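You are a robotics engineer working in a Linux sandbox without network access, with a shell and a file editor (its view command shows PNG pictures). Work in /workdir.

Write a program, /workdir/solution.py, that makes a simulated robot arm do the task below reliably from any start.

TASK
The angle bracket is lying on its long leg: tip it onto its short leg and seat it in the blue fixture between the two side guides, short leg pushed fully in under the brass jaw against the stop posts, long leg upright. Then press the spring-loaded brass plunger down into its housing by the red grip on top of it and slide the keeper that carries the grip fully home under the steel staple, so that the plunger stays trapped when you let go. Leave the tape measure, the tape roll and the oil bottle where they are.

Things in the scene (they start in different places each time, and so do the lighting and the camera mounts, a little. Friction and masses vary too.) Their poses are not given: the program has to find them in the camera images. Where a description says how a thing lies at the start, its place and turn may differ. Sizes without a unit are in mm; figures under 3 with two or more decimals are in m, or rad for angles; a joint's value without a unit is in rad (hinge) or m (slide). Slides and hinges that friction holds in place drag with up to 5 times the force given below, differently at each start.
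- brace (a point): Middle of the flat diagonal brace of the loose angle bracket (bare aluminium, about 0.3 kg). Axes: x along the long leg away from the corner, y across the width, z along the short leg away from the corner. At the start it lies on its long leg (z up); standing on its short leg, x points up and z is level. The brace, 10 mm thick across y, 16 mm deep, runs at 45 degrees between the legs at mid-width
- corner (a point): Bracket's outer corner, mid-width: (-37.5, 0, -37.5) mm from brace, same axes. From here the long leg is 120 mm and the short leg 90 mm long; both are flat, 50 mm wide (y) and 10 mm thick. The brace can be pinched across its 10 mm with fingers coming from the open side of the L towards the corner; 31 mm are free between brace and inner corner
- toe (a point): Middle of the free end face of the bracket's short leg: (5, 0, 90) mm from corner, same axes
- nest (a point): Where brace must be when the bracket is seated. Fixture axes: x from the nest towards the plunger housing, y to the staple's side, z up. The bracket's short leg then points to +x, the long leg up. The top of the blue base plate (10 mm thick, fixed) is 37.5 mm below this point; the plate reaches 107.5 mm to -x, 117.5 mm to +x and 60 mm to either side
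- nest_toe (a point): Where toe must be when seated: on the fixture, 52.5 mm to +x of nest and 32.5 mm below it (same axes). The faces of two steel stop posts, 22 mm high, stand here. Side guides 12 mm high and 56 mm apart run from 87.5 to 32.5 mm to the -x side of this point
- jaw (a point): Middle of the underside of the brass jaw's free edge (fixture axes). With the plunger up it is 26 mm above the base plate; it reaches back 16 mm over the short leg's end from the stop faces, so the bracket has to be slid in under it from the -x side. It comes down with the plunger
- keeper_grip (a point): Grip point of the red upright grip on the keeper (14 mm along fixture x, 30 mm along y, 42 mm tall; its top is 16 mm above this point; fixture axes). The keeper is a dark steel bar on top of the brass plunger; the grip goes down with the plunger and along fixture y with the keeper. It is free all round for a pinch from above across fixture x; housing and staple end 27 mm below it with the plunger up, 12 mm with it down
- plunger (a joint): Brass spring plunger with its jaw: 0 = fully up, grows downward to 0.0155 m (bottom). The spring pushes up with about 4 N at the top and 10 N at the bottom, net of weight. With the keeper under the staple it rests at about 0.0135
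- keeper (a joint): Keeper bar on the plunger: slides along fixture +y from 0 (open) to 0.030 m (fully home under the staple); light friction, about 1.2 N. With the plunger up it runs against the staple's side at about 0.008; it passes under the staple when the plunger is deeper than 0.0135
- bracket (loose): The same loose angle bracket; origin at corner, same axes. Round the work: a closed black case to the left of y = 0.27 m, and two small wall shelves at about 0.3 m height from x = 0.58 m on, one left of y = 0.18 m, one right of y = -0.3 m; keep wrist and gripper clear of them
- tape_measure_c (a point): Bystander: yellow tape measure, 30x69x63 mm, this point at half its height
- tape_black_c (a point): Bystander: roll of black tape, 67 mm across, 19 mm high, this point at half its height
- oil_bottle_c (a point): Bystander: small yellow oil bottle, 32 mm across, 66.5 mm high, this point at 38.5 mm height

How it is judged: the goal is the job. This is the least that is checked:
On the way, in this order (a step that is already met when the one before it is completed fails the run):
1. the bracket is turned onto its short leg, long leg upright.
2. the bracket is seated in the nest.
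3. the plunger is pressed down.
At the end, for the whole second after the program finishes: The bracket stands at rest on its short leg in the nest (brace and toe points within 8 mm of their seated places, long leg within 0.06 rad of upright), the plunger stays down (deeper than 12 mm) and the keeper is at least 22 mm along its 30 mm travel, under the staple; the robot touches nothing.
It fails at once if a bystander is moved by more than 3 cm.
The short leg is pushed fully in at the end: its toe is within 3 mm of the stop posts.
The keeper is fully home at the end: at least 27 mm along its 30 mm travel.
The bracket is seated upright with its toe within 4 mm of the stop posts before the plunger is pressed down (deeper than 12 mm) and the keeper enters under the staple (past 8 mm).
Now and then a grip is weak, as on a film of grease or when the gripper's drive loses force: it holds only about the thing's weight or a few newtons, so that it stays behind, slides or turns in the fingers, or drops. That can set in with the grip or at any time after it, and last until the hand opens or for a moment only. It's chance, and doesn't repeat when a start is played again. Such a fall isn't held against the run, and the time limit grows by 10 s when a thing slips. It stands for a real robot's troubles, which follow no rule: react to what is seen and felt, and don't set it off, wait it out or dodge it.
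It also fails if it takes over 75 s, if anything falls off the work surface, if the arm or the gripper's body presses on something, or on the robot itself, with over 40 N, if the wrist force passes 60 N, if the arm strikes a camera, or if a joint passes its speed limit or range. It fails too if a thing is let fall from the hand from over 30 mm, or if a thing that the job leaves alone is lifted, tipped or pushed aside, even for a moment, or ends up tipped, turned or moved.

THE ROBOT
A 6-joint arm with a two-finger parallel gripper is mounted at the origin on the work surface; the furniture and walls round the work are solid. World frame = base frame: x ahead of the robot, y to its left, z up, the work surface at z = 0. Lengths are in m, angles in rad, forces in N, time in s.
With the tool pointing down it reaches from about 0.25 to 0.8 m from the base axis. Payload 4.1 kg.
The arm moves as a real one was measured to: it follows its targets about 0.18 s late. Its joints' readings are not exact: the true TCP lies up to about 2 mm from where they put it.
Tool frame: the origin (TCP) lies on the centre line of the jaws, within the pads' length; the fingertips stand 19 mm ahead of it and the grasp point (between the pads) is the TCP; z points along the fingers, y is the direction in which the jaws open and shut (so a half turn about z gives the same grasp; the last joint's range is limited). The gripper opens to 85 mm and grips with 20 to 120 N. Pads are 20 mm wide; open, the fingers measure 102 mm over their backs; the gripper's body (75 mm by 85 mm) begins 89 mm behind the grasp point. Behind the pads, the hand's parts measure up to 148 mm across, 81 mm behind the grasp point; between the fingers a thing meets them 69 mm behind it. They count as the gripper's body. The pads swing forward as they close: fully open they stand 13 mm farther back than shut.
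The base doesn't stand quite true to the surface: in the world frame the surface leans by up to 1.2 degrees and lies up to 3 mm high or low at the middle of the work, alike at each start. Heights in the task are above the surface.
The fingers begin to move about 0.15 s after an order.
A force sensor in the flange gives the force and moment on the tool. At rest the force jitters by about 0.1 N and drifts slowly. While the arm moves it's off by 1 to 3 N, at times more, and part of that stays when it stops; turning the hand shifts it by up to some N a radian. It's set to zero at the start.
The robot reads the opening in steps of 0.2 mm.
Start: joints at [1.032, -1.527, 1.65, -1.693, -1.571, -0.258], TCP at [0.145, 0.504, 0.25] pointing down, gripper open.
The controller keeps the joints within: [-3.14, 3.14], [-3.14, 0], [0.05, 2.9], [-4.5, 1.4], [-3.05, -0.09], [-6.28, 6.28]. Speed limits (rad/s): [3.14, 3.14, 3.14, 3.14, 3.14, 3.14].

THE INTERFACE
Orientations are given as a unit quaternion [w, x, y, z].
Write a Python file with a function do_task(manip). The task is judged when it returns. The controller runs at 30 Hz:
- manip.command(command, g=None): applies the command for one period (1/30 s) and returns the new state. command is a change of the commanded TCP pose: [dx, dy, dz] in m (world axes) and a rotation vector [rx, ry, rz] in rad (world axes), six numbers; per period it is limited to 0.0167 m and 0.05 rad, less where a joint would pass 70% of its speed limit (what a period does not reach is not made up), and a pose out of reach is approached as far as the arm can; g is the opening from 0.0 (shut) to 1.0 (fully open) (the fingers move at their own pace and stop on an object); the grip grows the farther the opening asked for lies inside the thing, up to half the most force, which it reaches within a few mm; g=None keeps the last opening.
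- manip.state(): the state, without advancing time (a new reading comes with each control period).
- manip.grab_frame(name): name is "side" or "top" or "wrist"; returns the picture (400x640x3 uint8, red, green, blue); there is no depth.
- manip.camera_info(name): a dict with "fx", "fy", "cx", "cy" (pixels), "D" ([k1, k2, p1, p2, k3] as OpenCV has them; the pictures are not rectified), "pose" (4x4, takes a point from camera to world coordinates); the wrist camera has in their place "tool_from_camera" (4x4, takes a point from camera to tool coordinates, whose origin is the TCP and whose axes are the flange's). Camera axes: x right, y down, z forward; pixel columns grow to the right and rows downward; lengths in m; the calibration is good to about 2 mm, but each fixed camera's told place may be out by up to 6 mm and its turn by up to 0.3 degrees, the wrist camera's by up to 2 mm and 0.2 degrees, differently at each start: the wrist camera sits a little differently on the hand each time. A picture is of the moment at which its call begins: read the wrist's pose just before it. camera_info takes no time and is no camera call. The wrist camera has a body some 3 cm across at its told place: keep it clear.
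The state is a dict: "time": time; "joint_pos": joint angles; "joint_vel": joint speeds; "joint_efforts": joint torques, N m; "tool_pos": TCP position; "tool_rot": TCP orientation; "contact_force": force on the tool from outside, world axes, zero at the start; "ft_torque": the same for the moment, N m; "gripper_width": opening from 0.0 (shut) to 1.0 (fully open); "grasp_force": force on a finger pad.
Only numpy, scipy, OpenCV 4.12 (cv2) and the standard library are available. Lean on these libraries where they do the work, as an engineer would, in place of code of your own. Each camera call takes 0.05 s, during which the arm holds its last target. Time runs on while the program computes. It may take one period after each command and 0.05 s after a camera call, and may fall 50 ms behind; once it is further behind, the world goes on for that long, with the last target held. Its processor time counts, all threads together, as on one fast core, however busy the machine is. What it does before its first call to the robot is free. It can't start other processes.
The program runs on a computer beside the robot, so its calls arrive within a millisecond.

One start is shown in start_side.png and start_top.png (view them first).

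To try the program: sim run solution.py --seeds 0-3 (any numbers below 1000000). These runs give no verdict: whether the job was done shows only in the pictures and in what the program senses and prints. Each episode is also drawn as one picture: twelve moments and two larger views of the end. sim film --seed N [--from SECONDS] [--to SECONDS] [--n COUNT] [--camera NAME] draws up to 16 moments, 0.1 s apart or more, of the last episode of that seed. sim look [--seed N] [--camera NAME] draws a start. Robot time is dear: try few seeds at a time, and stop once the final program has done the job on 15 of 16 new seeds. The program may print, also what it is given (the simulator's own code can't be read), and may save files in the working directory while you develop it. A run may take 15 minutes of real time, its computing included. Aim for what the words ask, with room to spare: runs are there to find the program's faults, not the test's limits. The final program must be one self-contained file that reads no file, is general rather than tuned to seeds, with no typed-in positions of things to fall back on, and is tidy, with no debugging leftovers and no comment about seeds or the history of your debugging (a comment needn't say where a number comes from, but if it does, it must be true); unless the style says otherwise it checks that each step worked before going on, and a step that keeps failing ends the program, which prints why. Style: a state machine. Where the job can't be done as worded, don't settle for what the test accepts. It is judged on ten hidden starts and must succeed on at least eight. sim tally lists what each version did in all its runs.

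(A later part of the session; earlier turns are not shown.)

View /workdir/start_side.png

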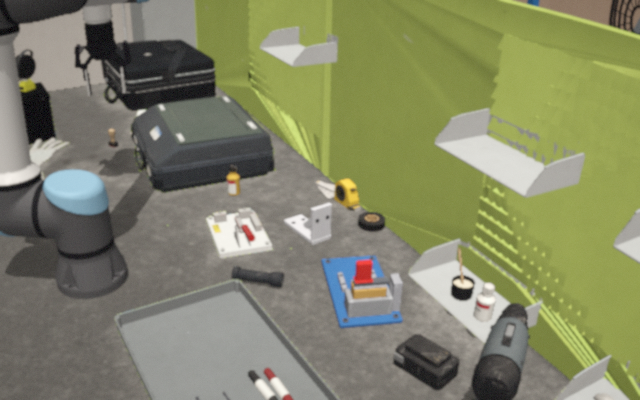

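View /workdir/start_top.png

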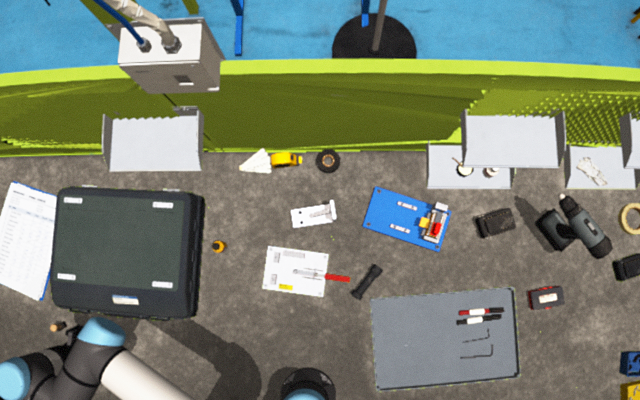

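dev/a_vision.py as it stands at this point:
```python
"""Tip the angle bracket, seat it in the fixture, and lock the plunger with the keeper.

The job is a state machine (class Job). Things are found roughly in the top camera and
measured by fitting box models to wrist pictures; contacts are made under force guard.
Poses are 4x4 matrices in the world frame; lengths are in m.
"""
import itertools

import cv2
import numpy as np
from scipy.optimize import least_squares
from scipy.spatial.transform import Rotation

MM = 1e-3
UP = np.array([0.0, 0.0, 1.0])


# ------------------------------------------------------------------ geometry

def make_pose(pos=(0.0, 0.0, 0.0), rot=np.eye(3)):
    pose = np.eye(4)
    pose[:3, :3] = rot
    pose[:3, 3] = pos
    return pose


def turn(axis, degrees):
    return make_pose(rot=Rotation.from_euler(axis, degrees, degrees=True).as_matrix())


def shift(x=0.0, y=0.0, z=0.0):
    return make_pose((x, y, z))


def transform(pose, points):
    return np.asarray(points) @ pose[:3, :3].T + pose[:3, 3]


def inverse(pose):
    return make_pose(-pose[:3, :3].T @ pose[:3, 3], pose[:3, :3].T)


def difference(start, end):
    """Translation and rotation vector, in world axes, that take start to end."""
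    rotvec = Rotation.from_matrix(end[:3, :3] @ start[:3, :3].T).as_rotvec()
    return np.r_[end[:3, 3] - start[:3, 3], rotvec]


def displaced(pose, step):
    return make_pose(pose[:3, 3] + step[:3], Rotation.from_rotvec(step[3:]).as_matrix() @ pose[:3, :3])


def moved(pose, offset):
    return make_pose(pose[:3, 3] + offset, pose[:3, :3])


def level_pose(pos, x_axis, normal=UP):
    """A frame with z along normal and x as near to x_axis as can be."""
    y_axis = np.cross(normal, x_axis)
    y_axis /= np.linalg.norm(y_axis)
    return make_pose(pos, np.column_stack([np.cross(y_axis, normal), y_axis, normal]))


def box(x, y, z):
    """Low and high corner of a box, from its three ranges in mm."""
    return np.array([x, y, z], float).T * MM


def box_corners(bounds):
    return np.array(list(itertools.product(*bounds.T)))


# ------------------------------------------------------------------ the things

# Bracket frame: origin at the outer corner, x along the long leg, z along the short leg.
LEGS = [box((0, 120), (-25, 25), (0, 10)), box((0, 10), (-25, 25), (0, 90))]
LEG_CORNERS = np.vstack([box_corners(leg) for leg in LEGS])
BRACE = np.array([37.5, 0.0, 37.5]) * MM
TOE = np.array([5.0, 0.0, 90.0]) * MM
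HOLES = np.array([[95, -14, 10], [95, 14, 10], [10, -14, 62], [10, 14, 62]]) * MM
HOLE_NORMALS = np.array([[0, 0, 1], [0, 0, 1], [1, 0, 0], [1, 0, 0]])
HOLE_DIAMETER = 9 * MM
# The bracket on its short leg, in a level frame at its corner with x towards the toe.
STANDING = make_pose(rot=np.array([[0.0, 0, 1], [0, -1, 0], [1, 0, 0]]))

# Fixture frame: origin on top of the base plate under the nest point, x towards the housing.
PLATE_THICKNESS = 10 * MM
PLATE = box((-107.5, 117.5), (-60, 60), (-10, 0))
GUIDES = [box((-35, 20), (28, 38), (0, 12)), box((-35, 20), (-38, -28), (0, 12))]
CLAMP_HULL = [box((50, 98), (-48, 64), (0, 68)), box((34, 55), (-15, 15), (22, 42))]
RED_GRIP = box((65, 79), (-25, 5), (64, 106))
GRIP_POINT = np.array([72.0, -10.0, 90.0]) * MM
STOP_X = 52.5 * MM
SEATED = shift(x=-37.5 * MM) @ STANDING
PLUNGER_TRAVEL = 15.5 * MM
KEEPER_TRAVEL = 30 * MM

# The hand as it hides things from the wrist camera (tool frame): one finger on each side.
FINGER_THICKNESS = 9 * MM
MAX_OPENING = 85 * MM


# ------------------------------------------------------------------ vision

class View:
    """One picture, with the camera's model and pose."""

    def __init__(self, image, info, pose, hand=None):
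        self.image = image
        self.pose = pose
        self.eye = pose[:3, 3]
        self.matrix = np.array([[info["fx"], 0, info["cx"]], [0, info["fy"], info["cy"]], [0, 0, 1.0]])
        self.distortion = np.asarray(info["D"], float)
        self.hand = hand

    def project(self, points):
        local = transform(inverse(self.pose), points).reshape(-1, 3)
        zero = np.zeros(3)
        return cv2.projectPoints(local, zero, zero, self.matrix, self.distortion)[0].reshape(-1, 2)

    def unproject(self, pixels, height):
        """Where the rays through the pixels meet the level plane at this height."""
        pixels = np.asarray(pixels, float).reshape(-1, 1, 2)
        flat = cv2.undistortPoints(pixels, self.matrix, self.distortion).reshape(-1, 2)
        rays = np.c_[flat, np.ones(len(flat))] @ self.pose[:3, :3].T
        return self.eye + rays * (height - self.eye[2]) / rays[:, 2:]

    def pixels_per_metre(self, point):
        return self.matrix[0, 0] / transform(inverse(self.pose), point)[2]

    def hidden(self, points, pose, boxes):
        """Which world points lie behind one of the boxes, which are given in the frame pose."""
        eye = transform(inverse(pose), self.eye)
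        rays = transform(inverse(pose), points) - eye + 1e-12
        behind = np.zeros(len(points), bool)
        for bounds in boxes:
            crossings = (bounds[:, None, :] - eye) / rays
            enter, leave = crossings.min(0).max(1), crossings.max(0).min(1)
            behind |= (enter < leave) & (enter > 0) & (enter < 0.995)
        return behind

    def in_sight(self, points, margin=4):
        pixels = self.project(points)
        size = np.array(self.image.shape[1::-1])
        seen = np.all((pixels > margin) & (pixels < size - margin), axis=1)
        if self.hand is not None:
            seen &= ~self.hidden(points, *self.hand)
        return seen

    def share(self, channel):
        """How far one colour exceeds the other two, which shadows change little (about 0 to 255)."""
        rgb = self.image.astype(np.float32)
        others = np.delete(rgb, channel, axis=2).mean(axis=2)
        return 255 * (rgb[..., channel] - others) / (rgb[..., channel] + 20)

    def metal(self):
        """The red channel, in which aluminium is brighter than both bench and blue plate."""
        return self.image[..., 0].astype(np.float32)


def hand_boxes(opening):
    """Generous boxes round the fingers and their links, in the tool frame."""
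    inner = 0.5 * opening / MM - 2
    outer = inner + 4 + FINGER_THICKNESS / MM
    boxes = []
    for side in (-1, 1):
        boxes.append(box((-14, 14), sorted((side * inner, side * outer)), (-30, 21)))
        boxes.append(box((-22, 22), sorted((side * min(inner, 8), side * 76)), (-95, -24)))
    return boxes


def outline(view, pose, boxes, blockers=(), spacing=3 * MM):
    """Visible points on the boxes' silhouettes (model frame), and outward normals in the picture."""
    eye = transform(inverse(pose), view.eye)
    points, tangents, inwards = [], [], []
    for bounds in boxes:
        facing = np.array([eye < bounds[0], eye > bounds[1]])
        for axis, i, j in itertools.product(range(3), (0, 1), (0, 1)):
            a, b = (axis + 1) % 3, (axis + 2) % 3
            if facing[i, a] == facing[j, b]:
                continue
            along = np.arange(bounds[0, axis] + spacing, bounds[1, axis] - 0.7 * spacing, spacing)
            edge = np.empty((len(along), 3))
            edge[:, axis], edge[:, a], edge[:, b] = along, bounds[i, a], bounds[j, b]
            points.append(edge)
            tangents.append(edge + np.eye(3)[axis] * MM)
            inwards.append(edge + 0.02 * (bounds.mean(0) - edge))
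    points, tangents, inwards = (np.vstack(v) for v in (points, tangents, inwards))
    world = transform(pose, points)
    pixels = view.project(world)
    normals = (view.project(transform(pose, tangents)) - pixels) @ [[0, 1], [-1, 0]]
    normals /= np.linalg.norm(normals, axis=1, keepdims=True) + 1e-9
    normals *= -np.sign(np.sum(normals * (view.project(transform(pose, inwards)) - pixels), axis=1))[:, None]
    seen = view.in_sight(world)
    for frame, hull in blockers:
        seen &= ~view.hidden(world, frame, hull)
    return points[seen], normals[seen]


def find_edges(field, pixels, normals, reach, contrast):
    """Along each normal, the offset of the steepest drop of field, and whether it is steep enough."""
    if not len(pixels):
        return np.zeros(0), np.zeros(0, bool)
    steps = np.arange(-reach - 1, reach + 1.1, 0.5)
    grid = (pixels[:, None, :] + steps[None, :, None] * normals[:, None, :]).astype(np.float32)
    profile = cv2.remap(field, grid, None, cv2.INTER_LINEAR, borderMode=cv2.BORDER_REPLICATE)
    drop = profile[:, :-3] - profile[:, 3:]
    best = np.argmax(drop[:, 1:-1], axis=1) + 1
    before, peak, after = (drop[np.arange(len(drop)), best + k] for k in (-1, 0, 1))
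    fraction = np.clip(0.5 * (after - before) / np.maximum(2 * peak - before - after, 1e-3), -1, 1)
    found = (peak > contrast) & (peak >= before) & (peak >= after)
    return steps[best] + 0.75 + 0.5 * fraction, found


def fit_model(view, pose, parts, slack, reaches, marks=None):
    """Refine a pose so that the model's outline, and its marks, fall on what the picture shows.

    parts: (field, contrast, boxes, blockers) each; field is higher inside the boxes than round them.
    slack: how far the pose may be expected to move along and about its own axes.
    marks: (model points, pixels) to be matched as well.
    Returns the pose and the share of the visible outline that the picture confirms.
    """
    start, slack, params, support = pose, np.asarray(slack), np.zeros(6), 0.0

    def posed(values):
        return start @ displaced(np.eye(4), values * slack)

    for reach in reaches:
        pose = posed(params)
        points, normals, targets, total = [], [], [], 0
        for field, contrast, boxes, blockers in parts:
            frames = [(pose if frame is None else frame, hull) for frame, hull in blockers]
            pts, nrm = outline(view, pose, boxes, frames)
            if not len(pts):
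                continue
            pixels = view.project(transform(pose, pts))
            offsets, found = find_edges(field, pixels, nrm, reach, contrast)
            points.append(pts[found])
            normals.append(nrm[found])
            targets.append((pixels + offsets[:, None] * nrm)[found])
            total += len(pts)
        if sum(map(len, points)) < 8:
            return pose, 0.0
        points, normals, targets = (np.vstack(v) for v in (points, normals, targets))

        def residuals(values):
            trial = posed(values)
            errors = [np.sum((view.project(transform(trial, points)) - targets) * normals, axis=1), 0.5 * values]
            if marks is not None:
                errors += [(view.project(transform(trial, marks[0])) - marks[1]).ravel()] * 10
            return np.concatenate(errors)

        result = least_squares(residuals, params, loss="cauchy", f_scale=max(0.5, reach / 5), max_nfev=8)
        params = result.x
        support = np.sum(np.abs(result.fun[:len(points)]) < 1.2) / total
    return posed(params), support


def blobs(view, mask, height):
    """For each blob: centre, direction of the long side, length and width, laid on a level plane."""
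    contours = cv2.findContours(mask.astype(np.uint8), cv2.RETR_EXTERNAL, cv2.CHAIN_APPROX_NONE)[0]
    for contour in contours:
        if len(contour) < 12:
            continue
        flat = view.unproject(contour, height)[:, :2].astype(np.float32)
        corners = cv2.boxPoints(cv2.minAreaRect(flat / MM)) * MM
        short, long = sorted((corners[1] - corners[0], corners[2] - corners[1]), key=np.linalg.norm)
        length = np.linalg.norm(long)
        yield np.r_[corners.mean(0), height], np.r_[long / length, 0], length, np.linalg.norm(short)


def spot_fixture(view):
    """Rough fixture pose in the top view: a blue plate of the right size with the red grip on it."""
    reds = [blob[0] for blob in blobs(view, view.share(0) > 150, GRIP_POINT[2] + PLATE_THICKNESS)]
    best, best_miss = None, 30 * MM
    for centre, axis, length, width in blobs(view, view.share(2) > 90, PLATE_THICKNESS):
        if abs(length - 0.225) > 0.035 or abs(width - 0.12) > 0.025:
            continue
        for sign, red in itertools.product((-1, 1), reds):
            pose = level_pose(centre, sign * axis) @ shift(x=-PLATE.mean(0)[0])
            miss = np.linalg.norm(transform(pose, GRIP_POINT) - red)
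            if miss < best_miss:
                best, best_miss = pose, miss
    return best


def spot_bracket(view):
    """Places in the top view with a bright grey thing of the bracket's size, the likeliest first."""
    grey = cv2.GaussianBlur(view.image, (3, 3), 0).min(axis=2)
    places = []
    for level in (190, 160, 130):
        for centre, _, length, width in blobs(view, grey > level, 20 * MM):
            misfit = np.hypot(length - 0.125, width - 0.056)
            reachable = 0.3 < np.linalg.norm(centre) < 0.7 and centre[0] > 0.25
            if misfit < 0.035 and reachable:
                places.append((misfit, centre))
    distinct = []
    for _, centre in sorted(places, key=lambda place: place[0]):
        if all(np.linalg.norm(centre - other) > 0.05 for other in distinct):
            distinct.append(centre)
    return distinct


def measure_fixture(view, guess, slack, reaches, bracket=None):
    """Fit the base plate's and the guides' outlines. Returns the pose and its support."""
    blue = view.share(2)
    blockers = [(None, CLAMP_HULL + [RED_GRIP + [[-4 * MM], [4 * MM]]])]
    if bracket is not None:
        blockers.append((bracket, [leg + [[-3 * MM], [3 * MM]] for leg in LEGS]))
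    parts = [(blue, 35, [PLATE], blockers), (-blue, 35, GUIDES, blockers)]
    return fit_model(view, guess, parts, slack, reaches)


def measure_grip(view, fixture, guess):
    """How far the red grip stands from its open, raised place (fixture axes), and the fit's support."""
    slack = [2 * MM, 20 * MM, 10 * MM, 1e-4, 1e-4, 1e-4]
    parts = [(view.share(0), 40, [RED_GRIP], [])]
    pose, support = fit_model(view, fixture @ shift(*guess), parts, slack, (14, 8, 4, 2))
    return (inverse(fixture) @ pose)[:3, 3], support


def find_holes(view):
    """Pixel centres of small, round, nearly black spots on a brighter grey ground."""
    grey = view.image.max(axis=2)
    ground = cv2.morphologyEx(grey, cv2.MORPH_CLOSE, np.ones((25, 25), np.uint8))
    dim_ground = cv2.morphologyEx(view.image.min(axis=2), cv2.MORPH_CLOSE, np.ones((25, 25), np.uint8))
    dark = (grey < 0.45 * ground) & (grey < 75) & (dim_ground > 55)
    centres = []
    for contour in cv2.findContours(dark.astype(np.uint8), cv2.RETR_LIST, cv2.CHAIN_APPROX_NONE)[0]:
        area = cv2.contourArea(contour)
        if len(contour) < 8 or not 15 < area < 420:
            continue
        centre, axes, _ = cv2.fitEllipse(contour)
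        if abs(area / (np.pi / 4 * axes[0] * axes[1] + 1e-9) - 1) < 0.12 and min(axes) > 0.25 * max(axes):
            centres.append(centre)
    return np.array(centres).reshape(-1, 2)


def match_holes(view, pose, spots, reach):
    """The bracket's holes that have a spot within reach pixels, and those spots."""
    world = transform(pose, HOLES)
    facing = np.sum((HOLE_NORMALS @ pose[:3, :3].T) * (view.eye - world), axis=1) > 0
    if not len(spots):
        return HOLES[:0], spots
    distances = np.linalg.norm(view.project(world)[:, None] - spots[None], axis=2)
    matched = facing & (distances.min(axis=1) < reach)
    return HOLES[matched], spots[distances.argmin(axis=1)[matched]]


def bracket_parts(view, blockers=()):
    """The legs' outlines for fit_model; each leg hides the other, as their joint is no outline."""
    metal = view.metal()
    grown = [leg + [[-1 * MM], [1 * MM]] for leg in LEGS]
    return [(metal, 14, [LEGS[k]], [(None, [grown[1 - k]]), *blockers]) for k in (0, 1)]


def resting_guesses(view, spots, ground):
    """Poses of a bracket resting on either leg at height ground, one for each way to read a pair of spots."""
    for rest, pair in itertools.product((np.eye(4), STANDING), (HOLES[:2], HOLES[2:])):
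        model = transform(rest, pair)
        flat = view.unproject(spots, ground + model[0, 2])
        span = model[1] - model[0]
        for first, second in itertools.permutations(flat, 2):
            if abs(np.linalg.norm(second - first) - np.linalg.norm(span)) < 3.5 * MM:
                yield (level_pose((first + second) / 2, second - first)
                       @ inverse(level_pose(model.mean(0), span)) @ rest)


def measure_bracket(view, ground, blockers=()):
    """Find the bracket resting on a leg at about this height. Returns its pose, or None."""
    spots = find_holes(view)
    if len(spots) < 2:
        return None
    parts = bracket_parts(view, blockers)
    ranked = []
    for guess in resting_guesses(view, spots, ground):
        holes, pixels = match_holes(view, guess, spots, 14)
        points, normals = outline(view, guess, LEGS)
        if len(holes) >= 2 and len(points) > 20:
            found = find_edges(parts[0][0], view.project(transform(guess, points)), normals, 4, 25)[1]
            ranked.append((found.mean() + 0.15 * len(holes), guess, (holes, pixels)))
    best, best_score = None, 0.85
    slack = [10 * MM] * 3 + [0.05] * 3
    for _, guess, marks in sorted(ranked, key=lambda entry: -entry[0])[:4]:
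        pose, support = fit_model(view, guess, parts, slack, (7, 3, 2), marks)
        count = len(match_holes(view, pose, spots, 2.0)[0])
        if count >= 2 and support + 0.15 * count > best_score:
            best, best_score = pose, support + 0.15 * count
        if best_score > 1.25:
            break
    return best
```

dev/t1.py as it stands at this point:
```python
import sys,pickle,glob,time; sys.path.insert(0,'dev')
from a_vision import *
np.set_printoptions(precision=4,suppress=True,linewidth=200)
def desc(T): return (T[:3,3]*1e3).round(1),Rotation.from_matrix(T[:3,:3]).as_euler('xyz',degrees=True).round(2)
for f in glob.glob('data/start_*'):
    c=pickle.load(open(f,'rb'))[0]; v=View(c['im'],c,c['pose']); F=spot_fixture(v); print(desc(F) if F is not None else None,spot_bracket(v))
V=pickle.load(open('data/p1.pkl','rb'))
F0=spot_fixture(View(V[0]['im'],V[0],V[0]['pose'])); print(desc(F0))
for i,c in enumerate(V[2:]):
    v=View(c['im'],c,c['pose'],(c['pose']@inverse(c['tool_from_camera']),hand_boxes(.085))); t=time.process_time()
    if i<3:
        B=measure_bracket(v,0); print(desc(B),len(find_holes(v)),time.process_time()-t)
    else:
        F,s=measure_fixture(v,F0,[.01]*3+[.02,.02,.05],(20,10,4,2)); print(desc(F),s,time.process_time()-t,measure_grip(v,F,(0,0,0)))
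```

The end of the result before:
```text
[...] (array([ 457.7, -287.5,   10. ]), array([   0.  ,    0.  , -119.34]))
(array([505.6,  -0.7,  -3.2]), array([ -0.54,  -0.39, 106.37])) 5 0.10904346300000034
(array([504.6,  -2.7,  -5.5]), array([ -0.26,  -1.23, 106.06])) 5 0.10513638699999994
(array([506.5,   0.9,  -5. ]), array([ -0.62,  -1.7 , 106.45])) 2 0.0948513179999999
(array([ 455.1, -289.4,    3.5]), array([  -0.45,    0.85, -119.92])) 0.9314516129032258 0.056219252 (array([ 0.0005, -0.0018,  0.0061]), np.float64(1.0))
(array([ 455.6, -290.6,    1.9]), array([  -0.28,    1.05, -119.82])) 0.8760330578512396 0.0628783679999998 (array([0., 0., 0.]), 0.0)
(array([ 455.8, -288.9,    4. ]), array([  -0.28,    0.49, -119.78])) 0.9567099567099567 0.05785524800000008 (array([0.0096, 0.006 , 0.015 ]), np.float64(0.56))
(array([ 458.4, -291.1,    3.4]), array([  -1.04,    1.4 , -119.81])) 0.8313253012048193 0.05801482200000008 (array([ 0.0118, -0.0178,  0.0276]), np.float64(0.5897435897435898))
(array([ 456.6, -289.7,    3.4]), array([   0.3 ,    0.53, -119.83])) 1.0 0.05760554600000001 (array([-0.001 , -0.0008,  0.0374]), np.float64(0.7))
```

```bash
cd /workdir; python3 - <<'E'
s=open('dev/a_vision.py').read()
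s=s.replace("others = np.delete(rgb, channel, axis=2).mean(axis=2)","others = np.delete(rgb, channel, axis=2).max(axis=2)")
s=s.replace("view.share(0) > 150","view.share(0) > 120").replace("view.share(2) > 90","view.share(2) > 60")
s=s.replace("[(blue, 35, [PLATE], blockers), (-blue, 35, GUIDES, blockers)]","[(blue, 22, [PLATE], blockers), (-blue, 22, GUIDES, blockers)]")
a=s.index("def measure_grip"); b=s.index("def find_holes")
s=s[:a]+'''def measure_keeper(view, fixture):
    """The red grip's offset from its open, raised place (fixture axes), or None if it is not seen."""
    red = view.share(0)
    for centre, *_ in blobs(view, red > 120, transform(fixture, GRIP_POINT)[2]):
        across, travel, _ = transform(inverse(fixture), centre) - GRIP_POINT
        if abs(across) > 12 * MM or not -12 * MM < travel < KEEPER_TRAVEL + 12 * MM:
            continue
        depth = TRAPPED_DEPTH if travel > STAPLE_TRAVEL + 4 * MM else 0.0
        slack = [2 * MM, 10 * MM, 0.1 * MM, 1e-4, 1e-4, 1e-4]
        guess = fixture @ shift(y=travel, z=-depth)
        pose, support = fit_model(view, guess, [(red, 40, [RED_GRIP], [])], slack, (10, 5, 3))
        if support > 0.4:
            return (inverse(fixture) @ pose)[:3, 3]
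    return None


'''+s[b:]
s=s.replace("KEEPER_TRAVEL = 30 * MM\n","TRAPPED_DEPTH = 13.5 * MM\nKEEPER_TRAVEL = 30 * MM\nSTAPLE_TRAVEL = 8 * MM\n")
s=s.replace("# The hand as it hides things from the wrist camera (tool frame): one finger on each side.\n",'''# The wall shelves (world frame), drawn a little large.
SHELVES = [box((560, 900), (180, 600), (290, 400)), box((560, 900), (-700, -300), (290, 400))]

''')
s+='''

def track_bracket(view, guess, slack, blockers=()):
    """Refine a bracket pose that is nearly known. Returns None if the picture disagrees."""
    spots = find_holes(view)
    marks = match_holes(view, guess, spots, 14)
    if not len(marks[0]):
        return None
    pose, support = fit_model(view, guess, bracket_parts(view, blockers), slack, (8, 4, 2), marks)
    count = len(match_holes(view, pose, spots, 2.5)[0])
    return pose if count and support + 0.15 * count > 0.7 else None
'''
open('dev/a_vision.py','w').write(s)
E
cat > dev/b_job.py <<'E'


# ------------------------------------------------------------------ motion

PERIOD = 1 / 30
SAFE_HEIGHT = 0.17       # a TCP this high passes over everything at the work
PINCH_OPENING = 36 * MM  # keeps the fingers within the bracket's width
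BRACE_THICKNESS = 10 * MM
GRIP_THICKNESS = 14 * MM


def hand_pose(frame, point, lean, camera_side):
    """The hand pointing down at a point of a level frame, its jaws along the frame's y.

    It leans towards the frame's +x by lean degrees; the camera is on the +x (1) or -x (-1) side.
    """
    down = turn("x", 180) if camera_side > 0 else turn("y", 180)
    return frame @ make_pose(point) @ turn("y", lean) @ down


def backed_off(pose, distance):
    return pose @ shift(z=-distance)


def clears_shelves(*poses):
    """Whether hand and wrist stay clear of the shelves on straight moves through these poses."""
    spine = np.outer(np.linspace(-0.31, -0.1, 8), UP)
    for start, end in zip(poses, poses[1:]):
        for share in np.linspace(0, 1, 6):
            points = transform(displaced(start, share * difference(start, end)), spine)
            for low, high in SHELVES:
                if np.linalg.norm(points - np.clip(points, low, high), axis=1).min() < 0.06:
                    return False
    return True


class Arm:
    """Smooth and force-guarded moves on top of the controller's pose increments."""

    def __init__(self, manip):
        self.manip = manip
        self.state = manip.state()
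        self.target = self.pose
        self.opening = MAX_OPENING
        self.zero = np.zeros(3)

    @property
    def pose(self):
        rotation = Rotation.from_quat(self.state["tool_rot"], scalar_first=True)
        return make_pose(self.state["tool_pos"], rotation.as_matrix())

    @property
    def force(self):
        return np.asarray(self.state["contact_force"]) - self.zero

    @property
    def width(self):
        return self.state["gripper_width"] * MAX_OPENING

    def step(self, target):
        """One control period towards target, within the controller's limits."""
        change = difference(self.target, target)
        change /= max(1.0, np.linalg.norm(change[:3]) / 0.016, np.linalg.norm(change[3:]) / 0.048)
        self.state = self.manip.command(change, self.opening / MAX_OPENING)
        self.target = displaced(self.target, change)

    def wait(self, seconds):
        for _ in range(round(seconds / PERIOD)):
            self.step(self.target)

    def settle(self):
        for _ in range(20):
            self.step(self.target)
            if np.abs(self.state["joint_vel"]).max() < 0.006:
                break

    def tare(self):
        readings = []
        for _ in range(3):
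            self.step(self.target)
            readings.append(self.state["contact_force"])
        self.zero = np.mean(readings, axis=0)

    def halt(self):
        """Take the target back to where the hand is."""
        here = self.pose
        for _ in range(8):
            self.step(here)

    def follow(self, path, duration, stop=None, settle=True):
        """Run along path(0..1) with soft ends. Returns False if stop() cut the move short."""
        count = max(4, int(np.ceil(duration / PERIOD)))
        ticks = np.arange(count) + 0.5
        ramp = min(count / 2, 0.3 / PERIOD)
        progress = np.cumsum(np.minimum(1.0, np.minimum(ticks, count - ticks) / ramp))
        for share in np.r_[progress / progress[-1], np.ones(6 if settle else 0)]:
            self.step(path(share))
            if stop is not None and stop():
                self.halt()
                return False
        if settle:
            self.settle()
        return True

    def move(self, goal, speed=0.3, spin=1.1, stop=None, settle=True):
        start = self.target
        change = difference(start, goal)
        cruise = max(np.linalg.norm(change[:3]) / speed, np.linalg.norm(change[3:]) / spin)
        duration = cruise + min(0.3, cruise + 0.1)
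        return self.follow(lambda share: displaced(start, share * change), duration, stop, settle)

    def travel(self, goal):
        """Rise clear of the work, then go to a goal that is itself clear of it."""
        rise = SAFE_HEIGHT - self.target[2, 3]
        if rise > 10 * MM:
            self.move(moved(self.target, rise * UP), settle=False)
        self.opening = MAX_OPENING
        self.move(goal)
        miss = difference(self.pose, goal)
        if np.linalg.norm(miss[:3]) > 1.5 * MM or np.linalg.norm(miss[3:]) > 0.01:
            self.target = self.pose
            self.move(goal)

    def feel(self, direction, distance, speed, force, abort=None):
        """Creep along direction until it pushes back with this force. Returns whether it did."""
        start = self.target
        for along in np.arange(0, distance + 0.25 * speed, speed * PERIOD):
            self.step(moved(start, min(along, distance) * direction))
            touched = -self.force @ direction > force
            if touched or (abort is not None and abort()):
                self.halt()
                return touched
        return False

    def set_opening(self, opening):
        """Order an opening and wait until the fingers have stopped."""
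        self.opening = opening
        self.wait(0.25)
        for _ in range(40):
            before = self.width
            self.wait(2 * PERIOD)
            if abs(self.width - before) < 0.3 * MM:
                break

    def look(self, camera="wrist"):
        info = self.manip.camera_info(camera)
        self.state = self.manip.state()
        tool = self.pose
        image = self.manip.grab_frame(camera)
        if camera != "wrist":
            return View(image, info, np.asarray(info["pose"]))
        return View(image, info, tool @ info["tool_from_camera"], (tool, hand_boxes(self.width)))


# ------------------------------------------------------------------ the job

TIP_LEAN = 45            # the hand swings from this lean to the opposite one to tip the bracket
STEEP_LEAN = 13          # fits between the long leg and the red grip when the bracket is seated
STANDOFF = 60 * MM
CARRY_HEIGHT = 18 * MM   # of the bracket over the base plate: just over the guides
DROP_IN_GAP = 30 * MM    # from toe to stop posts while lowering: the toe is clear of the jaw
BUMP_FORCE = 12.0
MAX_VISITS = 8


class GiveUp(Exception):
    pass


class Job:
    """Each state is a method that does one step, checks it, and returns the next state."""

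    def __init__(self, manip):
        self.arm = Arm(manip)
        self.fixture = None
        self.bracket = None   # last measured or expected pose
        self.places = []      # where to look for the bracket
        self.site = None      # the free patch of bench where the bracket lay, and is tipped
        self.in_hand = None   # the bracket's pose in the tool frame
        self.keeper = None    # the red grip's offset from its open, raised place
        self.trouble = "none"

    def run(self):
        state, visits = self.survey, {}
        while state is not None:
            name = state.__name__
            visits[name] = visits.get(name, 0) + 1
            if visits[name] > MAX_VISITS:
                raise GiveUp(f"step '{name}' keeps failing; last trouble: {self.trouble}")
            print(f"{self.arm.state['time']:5.1f} s  {name}")
            state = state()

    def retry(self, trouble, state):
        self.trouble = trouble
        print(f"         {trouble}")
        return state

    # -- what is known

    @property
    def normal(self):
        return self.fixture[:3, 2]

    def obstacles(self):
        return [(self.fixture, CLAMP_HULL + GUIDES + [RED_GRIP + [[-3 * MM], [3 * MM]]])]

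    def is_standing(self):
        return self.bracket[2, 0] > self.bracket[2, 2]

    def footing(self):
        """A frame at the bracket's corner, x along the leg it rests on; level unless it is propped up."""
        frame = self.bracket @ inverse(STANDING) if self.is_standing() else self.bracket
        if frame[:3, 2] @ self.normal < np.cos(np.radians(2.5)):
            return frame
        level = level_pose(transform(frame, BRACE), frame[:3, 0], self.normal)
        return level @ make_pose(-BRACE)

    def is_in_channel(self, bracket):
        """Whether this pose stands upright on the base plate between the guides."""
        local = inverse(self.fixture) @ bracket
        toe = transform(local, TOE)
        askew = np.linalg.norm(difference(SEATED, local)[3:])
        return askew < 0.12 and toe[0] > -20 * MM and abs(toe[1]) < 6 * MM and toe[2] < 10 * MM

    def overhead(self, point, heading):
        """A hand pose that looks straight down on a point, drawn back from the shelves if need be."""
        pose = hand_pose(level_pose((*point[:2], 0.0), heading), (-0.045, 0, SAFE_HEIGHT + 0.01), -15, 1)
        while not clears_shelves(pose, pose):
            pose = moved(pose, (-0.01, 0, 0))
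        return pose

    def lost(self):
        return self.arm.width < 0.6 * BRACE_THICKNESS

    def bumped(self):
        return np.linalg.norm(self.arm.force) > BUMP_FORCE

    def upset(self):
        return self.lost() or self.bumped()

    def place(self, bracket):
        """The hand pose that puts the held bracket at this pose."""
        return bracket @ inverse(self.in_hand)

    def let_go(self):
        arm = self.arm
        self.bracket = arm.pose @ self.in_hand
        self.places = [transform(self.bracket, BRACE)]
        arm.set_opening(PINCH_OPENING)
        arm.move(backed_off(arm.target, STANDOFF), speed=0.2, settle=False)

    def touch_down(self):
        """Lower the held bracket until it is felt to rest on something."""
        self.arm.tare()
        return self.arm.feel(-self.normal, 40 * MM, 15 * MM, 4.0, self.upset)

    # -- states: finding things

    def survey(self):
        view = self.arm.look("top")
        self.fixture = spot_fixture(view)
        self.places = spot_bracket(view)
        if self.fixture is None or not self.places:
            return self.retry("the top camera does not show both fixture and bracket", self.survey)
        return self.locate_fixture

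    def locate_fixture(self):
        self.arm.travel(self.overhead(transform(self.fixture, (15 * MM, 0, 0)), self.fixture[:3, 0]))
        slack = [10 * MM] * 3 + [0.02, 0.02, 0.05]
        pose, support = measure_fixture(self.arm.look(), self.fixture, slack, (20, 10, 4, 2))
        if support < 0.6:
            return self.retry("the fixture's outline does not fit the picture", self.locate_fixture)
        self.fixture = pose
        return self.find_bracket

    def find_bracket(self):
        for point in self.places[:3]:
            self.arm.travel(self.overhead(point, self.fixture[:3, 0]))
            pose = measure_bracket(self.arm.look(), self.fixture[2, 3] - PLATE_THICKNESS / 2, self.obstacles())
            if pose is not None:
                self.bracket = pose
                if self.site is None:
                    self.site = self.footing()
                return self.pinch_brace
        return self.retry("the bracket is not seen resting on either leg", self.search)

    def search(self):
        """Move out of the top camera's way and look for the bracket afresh."""
        last = self.places[0]
        self.arm.travel(self.overhead((0.25, 0.25), self.fixture[:3, 0]))
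        found = sorted(spot_bracket(self.arm.look("top")), key=lambda point: np.linalg.norm(point - last))
        self.places = found[:1] + [last + 0.06 * self.fixture[:3, 0], last - 0.06 * self.fixture[:3, 0]]
        return self.find_bracket

    # -- states: handling the bracket

    def plan_pinch(self):
        """The hand's lean and camera side for the next pinch, and the state that follows it."""
        if self.is_standing():
            return STEEP_LEAN, 1, self.push_home if self.is_in_channel(self.bracket) else self.carry
        grasp = hand_pose(self.footing(), BRACE, TIP_LEAN, -1)
        if clears_shelves(self.arm.target, backed_off(grasp, STANDOFF), grasp):
            return TIP_LEAN, -1, self.tip
        return 5, -1, self.draw_out

    def pinch_brace(self):
        arm = self.arm
        lean, side, then = self.plan_pinch()
        arm.opening = MAX_OPENING
        arm.move(backed_off(hand_pose(self.footing(), BRACE, lean, side), STANDOFF))
        pose = track_bracket(arm.look(), self.bracket, [5 * MM] * 3 + [0.04] * 3, self.obstacles())
        if pose is None:
            return self.retry("the bracket is not where it was expected", self.find_bracket)
        self.bracket = pose
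        footing = self.footing()
        grasp = backed_off(hand_pose(footing, BRACE, lean, side), 1.5 * MM)
        arm.opening = PINCH_OPENING
        arm.tare()
        arm.move(backed_off(grasp, 35 * MM), speed=0.08, settle=False)
        reached = arm.move(grasp, speed=0.06, stop=self.bumped)
        self.in_hand = inverse(grasp) @ footing @ (STANDING if self.is_standing() else np.eye(4))
        if reached:
            arm.set_opening(0.0)
        if not reached or abs(arm.width - BRACE_THICKNESS) > 4 * MM:
            self.let_go()
            return self.retry("the fingers missed the brace", self.find_bracket)
        return then

    def draw_out(self):
        """Bring a bracket that lies by the left shelf towards the fixture, where the hand can lean."""
        arm = self.arm
        entry = transform(self.fixture, (PLATE[0, 0], 0, 0))
        corner = self.bracket[:3, 3]
        heading = -self.fixture[:3, 0]
        towards = level_pose(corner, entry - corner, self.normal)[:3, 0]
        for distance in np.arange(0.02, np.linalg.norm(entry - corner) - 0.03, 0.01):
            self.site = level_pose(corner + distance * towards, heading, self.normal)
            pregrasp = backed_off(hand_pose(self.site, BRACE, TIP_LEAN, -1), STANDOFF)
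            if clears_shelves(pregrasp, moved(pregrasp, (0.01, 0.01, 0))):
                break
        arm.tare()
        lift = 8 * MM * self.normal
        if not (arm.move(moved(arm.target, lift), speed=0.05, stop=self.upset, settle=False)
                and arm.move(moved(self.place(self.site), lift), speed=0.12, spin=0.7, stop=self.upset)
                and self.touch_down()):
            return self.retry("the bracket slipped or caught on the way", self.recover)
        self.let_go()
        return self.pinch_brace

    def tip(self):
        """Swing the bracket onto its short leg, low over the patch of bench where it lay."""
        arm = self.arm
        arm.tare()
        clearance = 7 * MM
        if np.linalg.norm(self.bracket[:3, 3] - self.site[:3, 3]) > 25 * MM:
            height = CARRY_HEIGHT + PLATE_THICKNESS
            above = moved(self.place(self.site), height * self.normal)
            rise = max(0.0, (above - arm.target)[:3, 3] @ self.normal)
            if not (arm.move(moved(arm.target, rise * self.normal), speed=0.06, stop=self.upset, settle=False)
                    and arm.move(above, speed=0.15, spin=0.8, stop=self.upset, settle=False)):
                return self.retry("the bracket slipped or caught on the way", self.recover)

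        def swing(share):
            tilted = turn("y", -90 * share) @ make_pose(-BRACE)
            lowest = transform(tilted, LEG_CORNERS)[:, 2].min()
            return self.place(self.site @ shift(BRACE[0] + 30 * MM * share, 0, clearance - lowest) @ tilted)

        if not (arm.move(swing(0), speed=0.06, spin=0.6, stop=self.upset, settle=False)
                and arm.follow(swing, 2.0, self.upset) and self.touch_down()):
            return self.retry("the bracket slipped or caught while being tipped", self.recover)
        self.let_go()
        return self.check_standing

    def check_standing(self):
        self.arm.opening = MAX_OPENING
        self.arm.wait(0.3)
        self.arm.settle()
        pose = track_bracket(self.arm.look(), self.bracket, [5 * MM] * 3 + [0.04] * 3)
        if pose is None:
            return self.retry("the bracket does not stand where it was put", self.find_bracket)
        self.bracket = pose
        return self.pinch_brace

    def carry(self):
        arm = self.arm
        arm.tare()
        above = self.place(self.fixture @ shift(-DROP_IN_GAP, 0, CARRY_HEIGHT) @ SEATED)
        rise = max(0.0, (above - arm.target)[:3, 3] @ self.normal)
        if not (arm.move(moved(arm.target, rise * self.normal), speed=0.08, stop=self.upset, settle=False)
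                and arm.move(above, speed=0.16, spin=0.8, stop=self.upset)):
            return self.retry("the bracket slipped or caught on the way", self.recover)
        return self.lower

    def lower(self):
        """Line the short leg up with the guides, both seen in one picture, and set it down between them."""
        arm = self.arm
        view = arm.look()
        expected = arm.pose @ self.in_hand
        held = track_bracket(view, expected, [2 * MM] * 3 + [0.003, 0.02, 0.003], self.obstacles())
        if held is None or np.linalg.norm(difference(expected, held)[3:]) > 0.06:
            return self.retry("the bracket has turned in the fingers", self.recover)
        seen, support = measure_fixture(view, self.fixture, [2 * MM] * 3 + [0.002, 0.002, 0.01], (8, 4, 2), held)
        if support < 0.5:
            seen = self.fixture
        aside = transform(inverse(seen) @ held, (0, 0, 0.06))[1]
        goal = moved(arm.target, -aside * seen[:3, 1])
        arm.move(goal, speed=0.03, settle=False)
        arm.tare()
        if not (arm.move(moved(goal, -(CARRY_HEIGHT - 5 * MM) * self.normal), speed=0.03, stop=self.upset)
                and self.touch_down()):
            return self.retry("the bracket did not go down between the guides", self.recover)
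        if not self.is_in_channel(arm.pose @ self.in_hand):
            return self.retry("the bracket came down too high", self.recover)
        return self.push_home

    def push_home(self):
        arm = self.arm
        forward = self.fixture[:3, 0]
        arm.move(moved(arm.target, 1.2 * MM * self.normal), speed=0.02)
        gap = STOP_X - transform(inverse(self.fixture) @ arm.pose @ self.in_hand, TOE)[0]
        arm.tare()
        if not arm.move(moved(arm.target, max(0.0, gap - 6 * MM) * forward), speed=0.04, stop=self.upset):
            return self.retry("the bracket caught on its way in", self.recover)
        arm.tare()
        if not arm.feel(forward, 14 * MM, 8 * MM, 5.0, self.upset):
            return self.retry("the stop posts were not felt", self.recover)
        arm.feel(-self.normal, 1.2 * MM, 8 * MM, 3.0)
        self.let_go()
        return self.inspect

    def recover(self):
        """Put down whatever is still held, let go, and look for the bracket."""
        if not self.lost():
            self.arm.move(moved(self.arm.target, 1 * MM * self.normal), speed=0.02)
            self.touch_down()
        self.let_go()
        return self.find_bracket

    # -- states: the clamp

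    def clamp_hand(self, point):
        """The hand straight down at a fixture point, jaws along fixture x, camera away from the wall."""
        return hand_pose(self.fixture @ make_pose(point) @ turn("z", -90), (0, 0, 0), 0, 1)

    def inspect(self):
        """See from above whether the bracket is seated and how far the keeper is in."""
        self.arm.travel(self.clamp_hand((45 * MM, 10 * MM, SAFE_HEIGHT + 5 * MM)))
        view = self.arm.look()
        slack = [3 * MM] * 3 + [0.003, 0.003, 0.01]
        seen, support = measure_fixture(view, self.fixture, slack, (8, 4, 2), self.fixture @ SEATED)
        self.keeper = measure_keeper(view, seen)
        if support < 0.5 or self.keeper is None:
            return self.retry("the fixture or its red grip is not seen clearly", self.inspect)
        self.fixture = seen
        slack = [0.2 * MM, 3 * MM, 5 * MM, 0.03, 0.002, 0.002]
        pose = track_bracket(view, seen @ SEATED, slack, self.obstacles())
        if pose is None or not self.is_in_channel(pose):
            return self.retry("the bracket is not in the nest", self.find_bracket)
        self.bracket = pose
        gap = STOP_X - transform(inverse(seen) @ pose, TOE)[0]
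        print(f"         toe {gap / MM:.1f} mm from the posts, keeper at {self.keeper[1] / MM:.1f} mm")
        if gap > 1.8 * MM:
            return self.retry("the toe is short of the stop posts", self.pinch_brace)
        return None if self.keeper[1] > KEEPER_TRAVEL - 1.8 * MM else self.pinch_grip

    def yielding(self, reaction, advance):
        """One period in which the hand advances (fixture axes) and gives way to hold a wanted force.

        Axes whose reaction is NaN do not give way.
        """
        arm, axes = self.arm, self.fixture[:3, :3]
        excess = np.nan_to_num(arm.force @ axes - reaction)
        velocity = np.clip(GIVE * excess, -12 * MM, 12 * MM) + advance
        arm.step(moved(arm.target, axes @ velocity * PERIOD))

    def pinch_grip(self):
        arm = self.arm
        grasp = self.clamp_hand(GRIP_POINT + self.keeper + (0, 0, 2 * MM))
        arm.opening = 32 * MM
        arm.move(backed_off(grasp, 45 * MM), settle=False)
        arm.tare()
        if not arm.move(grasp, speed=0.08, stop=self.bumped):
            return self.retry("the fingers struck the red grip", self.leave_grip)
        arm.tare()
        for opening in np.linspace(GRIP_THICKNESS + 9 * MM, GRIP_THICKNESS - 7 * MM, 30):
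            arm.opening = opening
            self.yielding((0, np.nan, np.nan), 0.0)
        for _ in range(8):
            self.yielding((0, np.nan, np.nan), 0.0)
        if abs(arm.width - GRIP_THICKNESS) > 4 * MM:
            return self.retry("the fingers missed the red grip", self.leave_grip)
        return self.press

    def press(self):
        """Down until the force rises well above the spring's."""
        arm = self.arm
        start = arm.pose[:3, 3]
        left = PLUNGER_TRAVEL + self.keeper[2]
        arm.move(moved(arm.target, -max(0.0, left - 3 * MM) * self.normal), speed=0.025,
                 stop=lambda: np.linalg.norm(arm.force) > 25, settle=False)
        bottomed = arm.feel(-self.normal, 16 * MM, 6 * MM, PRESS_FORCE)
        if not bottomed or (start - arm.pose[:3, 3]) @ self.normal < left - 2 * MM:
            return self.retry("the plunger did not reach its bottom", self.leave_grip)
        return self.slide

    def slide(self):
        """Keep the plunger down and slide the keeper until it is felt to stop."""
        arm, along = self.arm, self.fixture[:3, 1]
        start = arm.pose[:3, 3] - self.keeper[1] * along
        for _ in range(round(4.0 / PERIOD)):
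            ordered = (arm.target[:3, 3] - start) @ along
            speed = 25 * MM if ordered < KEEPER_TRAVEL - 4 * MM else 6 * MM
            self.yielding((0, np.nan, PRESS_FORCE - 2), (0, speed, 0))
            if -arm.force @ along > SLIDE_FORCE or ordered > KEEPER_TRAVEL + 6 * MM:
                break
        arm.halt()
        arm.move(moved(arm.target, (PLUNGER_TRAVEL - TRAPPED_DEPTH) * self.normal), speed=0.01)
        return self.leave_grip

    def leave_grip(self):
        self.arm.set_opening(32 * MM)
        return self.inspect


GIVE = 0.2 * MM
PRESS_FORCE = 16.0
SLIDE_FORCE = 13.0


def do_task(manip):
    cv2.setNumThreads(1)
    try:
        Job(manip).run()
    except GiveUp as reason:
        print(f"Stopped: {reason}")
    else:
        print("Done: the bracket is seated and the keeper is home.")
E
cat > dev/c_log.py <<'E'


import pickle as _pk, os as _os
_do = do_task
class _M:
    def __init__(s, m): s.m = m; s.log = []; s.frames = []; s.job = None; s.name = ""; s.hook = None
    def command(s, c, g=None):
        if s.hook: c, g = s.hook(s, c, g)
        st = s.m.command(c, g); s.log.append((s.name, dict(st), s.job.arm.target[:3, 3].copy(), g)); return st
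    def state(s): return s.m.state()
    def camera_info(s, n): return s.m.camera_info(n)
    def grab_frame(s, n):
        st = dict(s.m.state()); im = s.m.grab_frame(n); j = s.job
        s.frames.append(dict(cam=n, name=s.name, st=st, im=im, info=s.m.camera_info(n), fixture=j.fixture, bracket=j.bracket, in_hand=j.in_hand)); return im
HOOK = None
def do_task(manip):
    m = _M(manip); m.hook = HOOK; init = Job.__init__
    def i2(self, mm): init(self, mm); m.job = self
    Job.__init__ = i2
    import builtins
    def pr(*a):
        if " s  " in a[0]: m.name = a[0].split()[-1]; m.t0 = m.job.arm.state["time"]
        builtins.print(*a)
    globals()["print"] = pr
    try: _do(m)
    finally:
        key = "%06d" % (int(abs(manip.camera_info("top")["pose"][:3].sum()) * 1e8) % 10**6)
        builtins.print("log", key, "normal", m.job.normal.round(4))
        _pk.dump((m.log, m.frames), open(f"/workdir/data/run_{key}.pkl", "wb"))
E
cat > dev/mk.sh <<'E'
cd /workdir; cat dev/a_vision.py dev/b_job.py > solution.py; cat solution.py dev/c_log.py > dev/logged.py
E
sh dev/mk.sh; sed -i 's/measure_grip(v,F,(0,0,0))/measure_keeper(v,F)/' dev/t1.py; python3 dev/t1.py | cut -c1-150| tail -34 | awk 'NR>20 || /None/'; sim run dev/logged.py --seeds 0
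```

```text
(array([ 459.1, -299.5,   10. ]), array([   0.  ,    0.  , -104.36])) [array([0.4734, 0.0441, 0.02  ], dtype=float32)]
(array([ 475.8, -277.4,   10. ]), array([   0.  ,    0.  , -104.71])) [array([ 0.4608, -0.0262,  0.02  ], dtype=float32), array([0.4358, 0.2724, 0.02 
(array([ 452.1, -197. ,   10. ]), array([   0.  ,    0.  , -117.67])) [array([0.5564, 0.0547, 0.02  ], dtype=float32), array([ 0.4272, -0.2776,  0.02 
(array([ 469.4, -230.4,   10. ]), array([   0. ,    0. , -106.1])) [array([0.504 , 0.0439, 0.02  ], dtype=float32)]
(array([ 457.9, -287.6,   10. ]), array([   0.  ,    0.  , -119.16]))
(array([505.6,  -0.7,  -3.2]), array([ -0.54,  -0.39, 106.37])) 5 0.10638501200000006
(array([504.6,  -2.7,  -5.5]), array([ -0.26,  -1.23, 106.06])) 5 0.1037887529999999
(array([506.5,   0.9,  -5. ]), array([ -0.62,  -1.7 , 106.45])) 2 0.09348373700000012
(array([ 455.1, -289.3,    3.6]), array([  -0.32,    0.88, -119.92])) 0.9314516129032258 0.06247614399999968 [ 0.0028 -0.0012  0.    ]
(array([ 455.6, -290.6,    1.9]), array([  -0.14,    0.97, -119.85])) 0.8796680497925311 0.07053520600000018 None
(array([ 455.8, -289. ,    4.2]), array([  -0.3 ,    0.57, -119.8 ])) 0.9523809523809523 0.06938362099999962 None
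(array([ 458.3, -291.1,    3.6]), array([  -1.02,    1.36, -119.82])) 0.8313253012048193 0.06152490699999991 None
(array([ 456.6, -289.7,    3.5]), array([   0.22,    0.56, -119.83])) 0.9955357142857143 0.06311841499999993 [0.0011 0.0009 0.    ]
seed 0: stopped at 15.77 s: the arm or the gripper's body pressed on something with over 40 N (arm wrist2 on back_board_2_c0) (15.77 s, 0.33 s of it while the program computed)
  peaks (forces smoothed over 0.04 s; joint_speed as a share of its limit): {'wrist_N': 13.88, 'joint_speed': 0.58}
  printed:
      0.0 s  survey
      0.0 s  locate_fixture
      3.7 s  find_bracket
      5.8 s  pinch_brace
     10.0 s  draw_out
     14.8 s  pinch_brace
seed 0 drawn, picture: /workdir/pics/film_27_0.png
1 run
```

View /workdir/pics/film_27_0.png

```bash
cd /workdir; ls data | grep run
```

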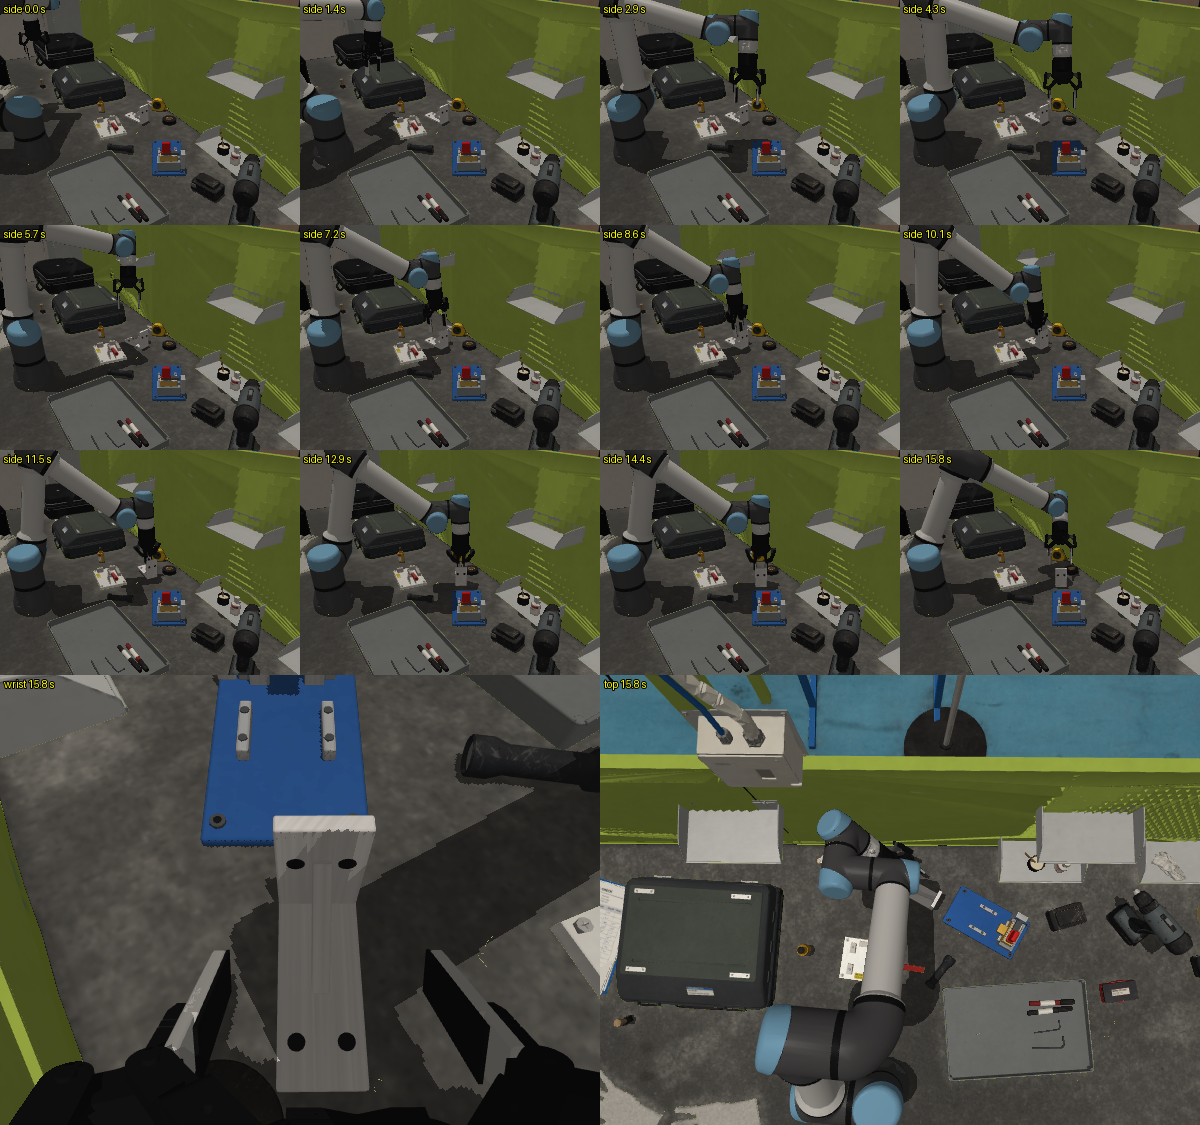

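```bash
cd /workdir; python3 - <<'E'
s=open('dev/a_vision.py').read()
a=s.index("# The wall shelves"); b=s.index("FINGER_THICKNESS =")
s=s[:a]+'''# Furniture for the wrist to keep clear of (world frame), drawn a little large.
FURNITURE = [box((560, 900), (180, 600), (290, 400)),    # left shelf
             box((560, 900), (-700, -300), (290, 400)),  # right shelf
             box((660, 900), (-900, 900), (0, 900)),     # back wall
             box((200, 600), (270, 700), (0, 140))]      # black case

'''+s[b:]
open('dev/a_vision.py','w').write(s)
s=open('dev/b_job.py').read()
s=s.replace("clears_shelves","is_clear").replace("in SHELVES","in FURNITURE").replace("clear of the shelves on","clear of the furniture on")
s=s.replace('''    def overhead(self, point, heading):
        """A hand pose that looks straight down on a point, drawn back from the shelves if need be."""
        pose = hand_pose(level_pose((*point[:2], 0.0), heading), (-0.045, 0, SAFE_HEIGHT + 0.01), -15, 1)
        while not is_clear(pose, pose):
''','''    def overhead(self, point, heading=RIGHT):
        """A hand pose that looks straight down on a point, drawn back from the furniture if need be."""
        pose = hand_pose(level_pose((*point[:2], 0.0), heading), (-0.045, 0, SAFE_HEIGHT + 0.01), -15, 1)
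        while not is_clear(pose, moved(pose, (0.015, 0, 0))):
''')
s=s.replace("self.overhead(point, self.fixture[:3, 0])","self.overhead(point)").replace("self.overhead((0.25, 0.25), self.fixture[:3, 0])","self.overhead((0.25, 0.25))")
s=s.replace("self.site = self.footing()","self.site = self.choose_site()")
s=s.replace("TIP_LEAN = 45 ","RIGHT = np.array([0.0, -1.0, 0.0])\nTIP_LEAN = 45 ")
s=s.replace("# the free patch of bench where the bracket lay, and is tipped","# where on the bench the bracket lies to be tipped")
a=s.index("    def draw_out"); b=s.index("        def swing")
s=s[:a]+'''    def ferry(self, bracket, height):
        """Lift the held bracket and carry it level to this height over a pose. Returns whether all went well."""
        arm = self.arm
        above = moved(self.place(bracket), height * self.normal)
        rise = max(0.0, (above - arm.target)[:3, 3] @ self.normal)
        arm.tare()
        return (arm.move(moved(arm.target, rise * self.normal), speed=0.08, stop=self.upset, settle=False)
                and arm.move(above, speed=0.16, spin=0.8, stop=self.upset))

    def draw_out(self):
        """Bring a bracket that lies where the hand cannot lean to the tipping site."""
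        if not (self.ferry(self.site, CARRY_HEIGHT + PLATE_THICKNESS) and self.lay_down(self.site)):
            return self.retry("the bracket slipped or caught on the way", self.recover)
        self.let_go()
        return self.pinch_brace

    def tip(self):
        """Swing the bracket onto its short leg, low over the tipping site."""
        arm = self.arm
        clearance = 7 * MM
        away = np.linalg.norm(self.bracket[:3, 3] - self.site[:3, 3]) > 25 * MM
        if away and not self.ferry(self.site, CARRY_HEIGHT + PLATE_THICKNESS):
            return self.retry("the bracket slipped or caught on the way", self.recover)
        arm.tare()

'''+s[b:]
a=s.index("    def carry"); b=s.index("            return self.retry",a)
s=s[:a]+'''    def carry(self):
        if not self.ferry(self.fixture @ shift(x=-DROP_IN_GAP) @ SEATED, CARRY_HEIGHT):
'''+s[b:]
s=s.replace('''        arm.tare()
        if not (arm.move(moved(goal, -(CARRY_HEIGHT - 5 * MM) * self.normal), speed=0.03, stop=self.upset)
                and self.touch_down()):
''','''        if not self.lay_down(self.fixture):
''').replace('''        goal = moved(arm.target, -aside * seen[:3, 1])
        arm.move(goal, speed=0.03, settle=False)
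''','''        arm.move(moved(arm.target, -aside * seen[:3, 1]), speed=0.03, settle=False)
''')
s=s.replace('''    # -- states: finding things
''','''    def lay_down(self, ground):
        """Lower the held bracket briskly to just over the level of a frame, then by feel."""
        arm = self.arm
        height = transform(inverse(ground) @ arm.target @ self.in_hand, LEG_CORNERS)[:, 2].min()
        arm.tare()
        near = moved(arm.target, -max(0.0, height - 5 * MM) * self.normal)
        return arm.move(near, speed=0.04, stop=self.upset) and self.touch_down()

    def choose_site(self):
        """Where the bracket lies or, if the hand cannot lean there, on its way to the fixture."""
        site = self.footing()
        corner = site[:3, 3]
        way = transform(self.fixture, (PLATE[0, 0], 0, -PLATE_THICKNESS)) - corner
        heading = transform(turn("z", 10), -RIGHT)
        for share in np.arange(0.05, 0.8, 0.05):
            pregrasp = backed_off(hand_pose(site, BRACE, TIP_LEAN, -1), STANDOFF)
            if is_clear(pregrasp, moved(pregrasp, (0.005, 0.005, 0))):
                break
            site = level_pose(corner + share * way, heading, self.normal)
        return site

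    # -- states: finding things
''')
s=s.replace('''        if is_clear(self.arm.target, backed_off(grasp, STANDOFF), grasp):
''','''        if is_clear(self.arm.target, backed_off(grasp, STANDOFF), grasp):
''')
open('dev/b_job.py','w').write(s)
s=open('dev/c_log.py').read()
s=s.replace('''        builtins.print(*a)
''','''        builtins.print(*a)
        if _os.path.exists("/workdir/dev/EAGER"): _pk.dump((m.log, m.frames), open(f"/workdir/data/run_{key}.pkl", "wb"))
    key = "%06d" % (int(abs(manip.camera_info("top")["pose"][:3].sum()) * 1e8) % 10**6)
''').replace('''        key = "%06d" % (int(abs(manip.camera_info("top")["pose"][:3].sum()) * 1e8) % 10**6)
        builtins''','        builtins')
open('dev/c_log.py','w').write(s)
E
touch dev/EAGER; sh dev/mk.sh; sim run dev/logged.py --seeds 0
```

```text
seed 0: stopped at 70.45 s: the force at the wrist passed 60 N (70.45 s, 2.46 s of it while the program computed)
  peaks (forces smoothed over 0.04 s; joint_speed as a share of its limit): {'wrist_N': 86.74, 'joint_speed': 0.58}
  printed:
      0.0 s  survey
      0.0 s  locate_fixture
      3.9 s  find_bracket
      6.1 s  pinch_brace
     10.1 s  tip
     14.8 s  check_standing
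     15.2 s  pinch_brace
     19.2 s  carry
     22.7 s  lower
     24.9 s  push_home
     29.4 s  inspect
             toe 2.8 mm from the posts, keeper at -0.6 mm
             the toe is short of the stop posts
     32.2 s  pinch_brace
     37.3 s  push_home
     40.8 s  inspect
             toe 2.7 mm from the posts, keeper at -0.7 mm
             the toe is short of the stop posts
     43.6 s  pinch_brace
     48.6 s  push_home
     51.9 s  inspect
             toe 2.9 mm from the posts, keeper at -0.8 mm
             the toe is short of the stop posts
     54.7 s  pinch_brace
     59.7 s  push_home
             the stop posts were not felt
     62.7 s  recover
     65.5 s  find_bracket
     67.6 s  pinch_brace
    log 262118 normal [-0.006  -0.0165  0.9998]
seed 0 drawn, picture: /workdir/pics/film_28_0.png
1 run
```

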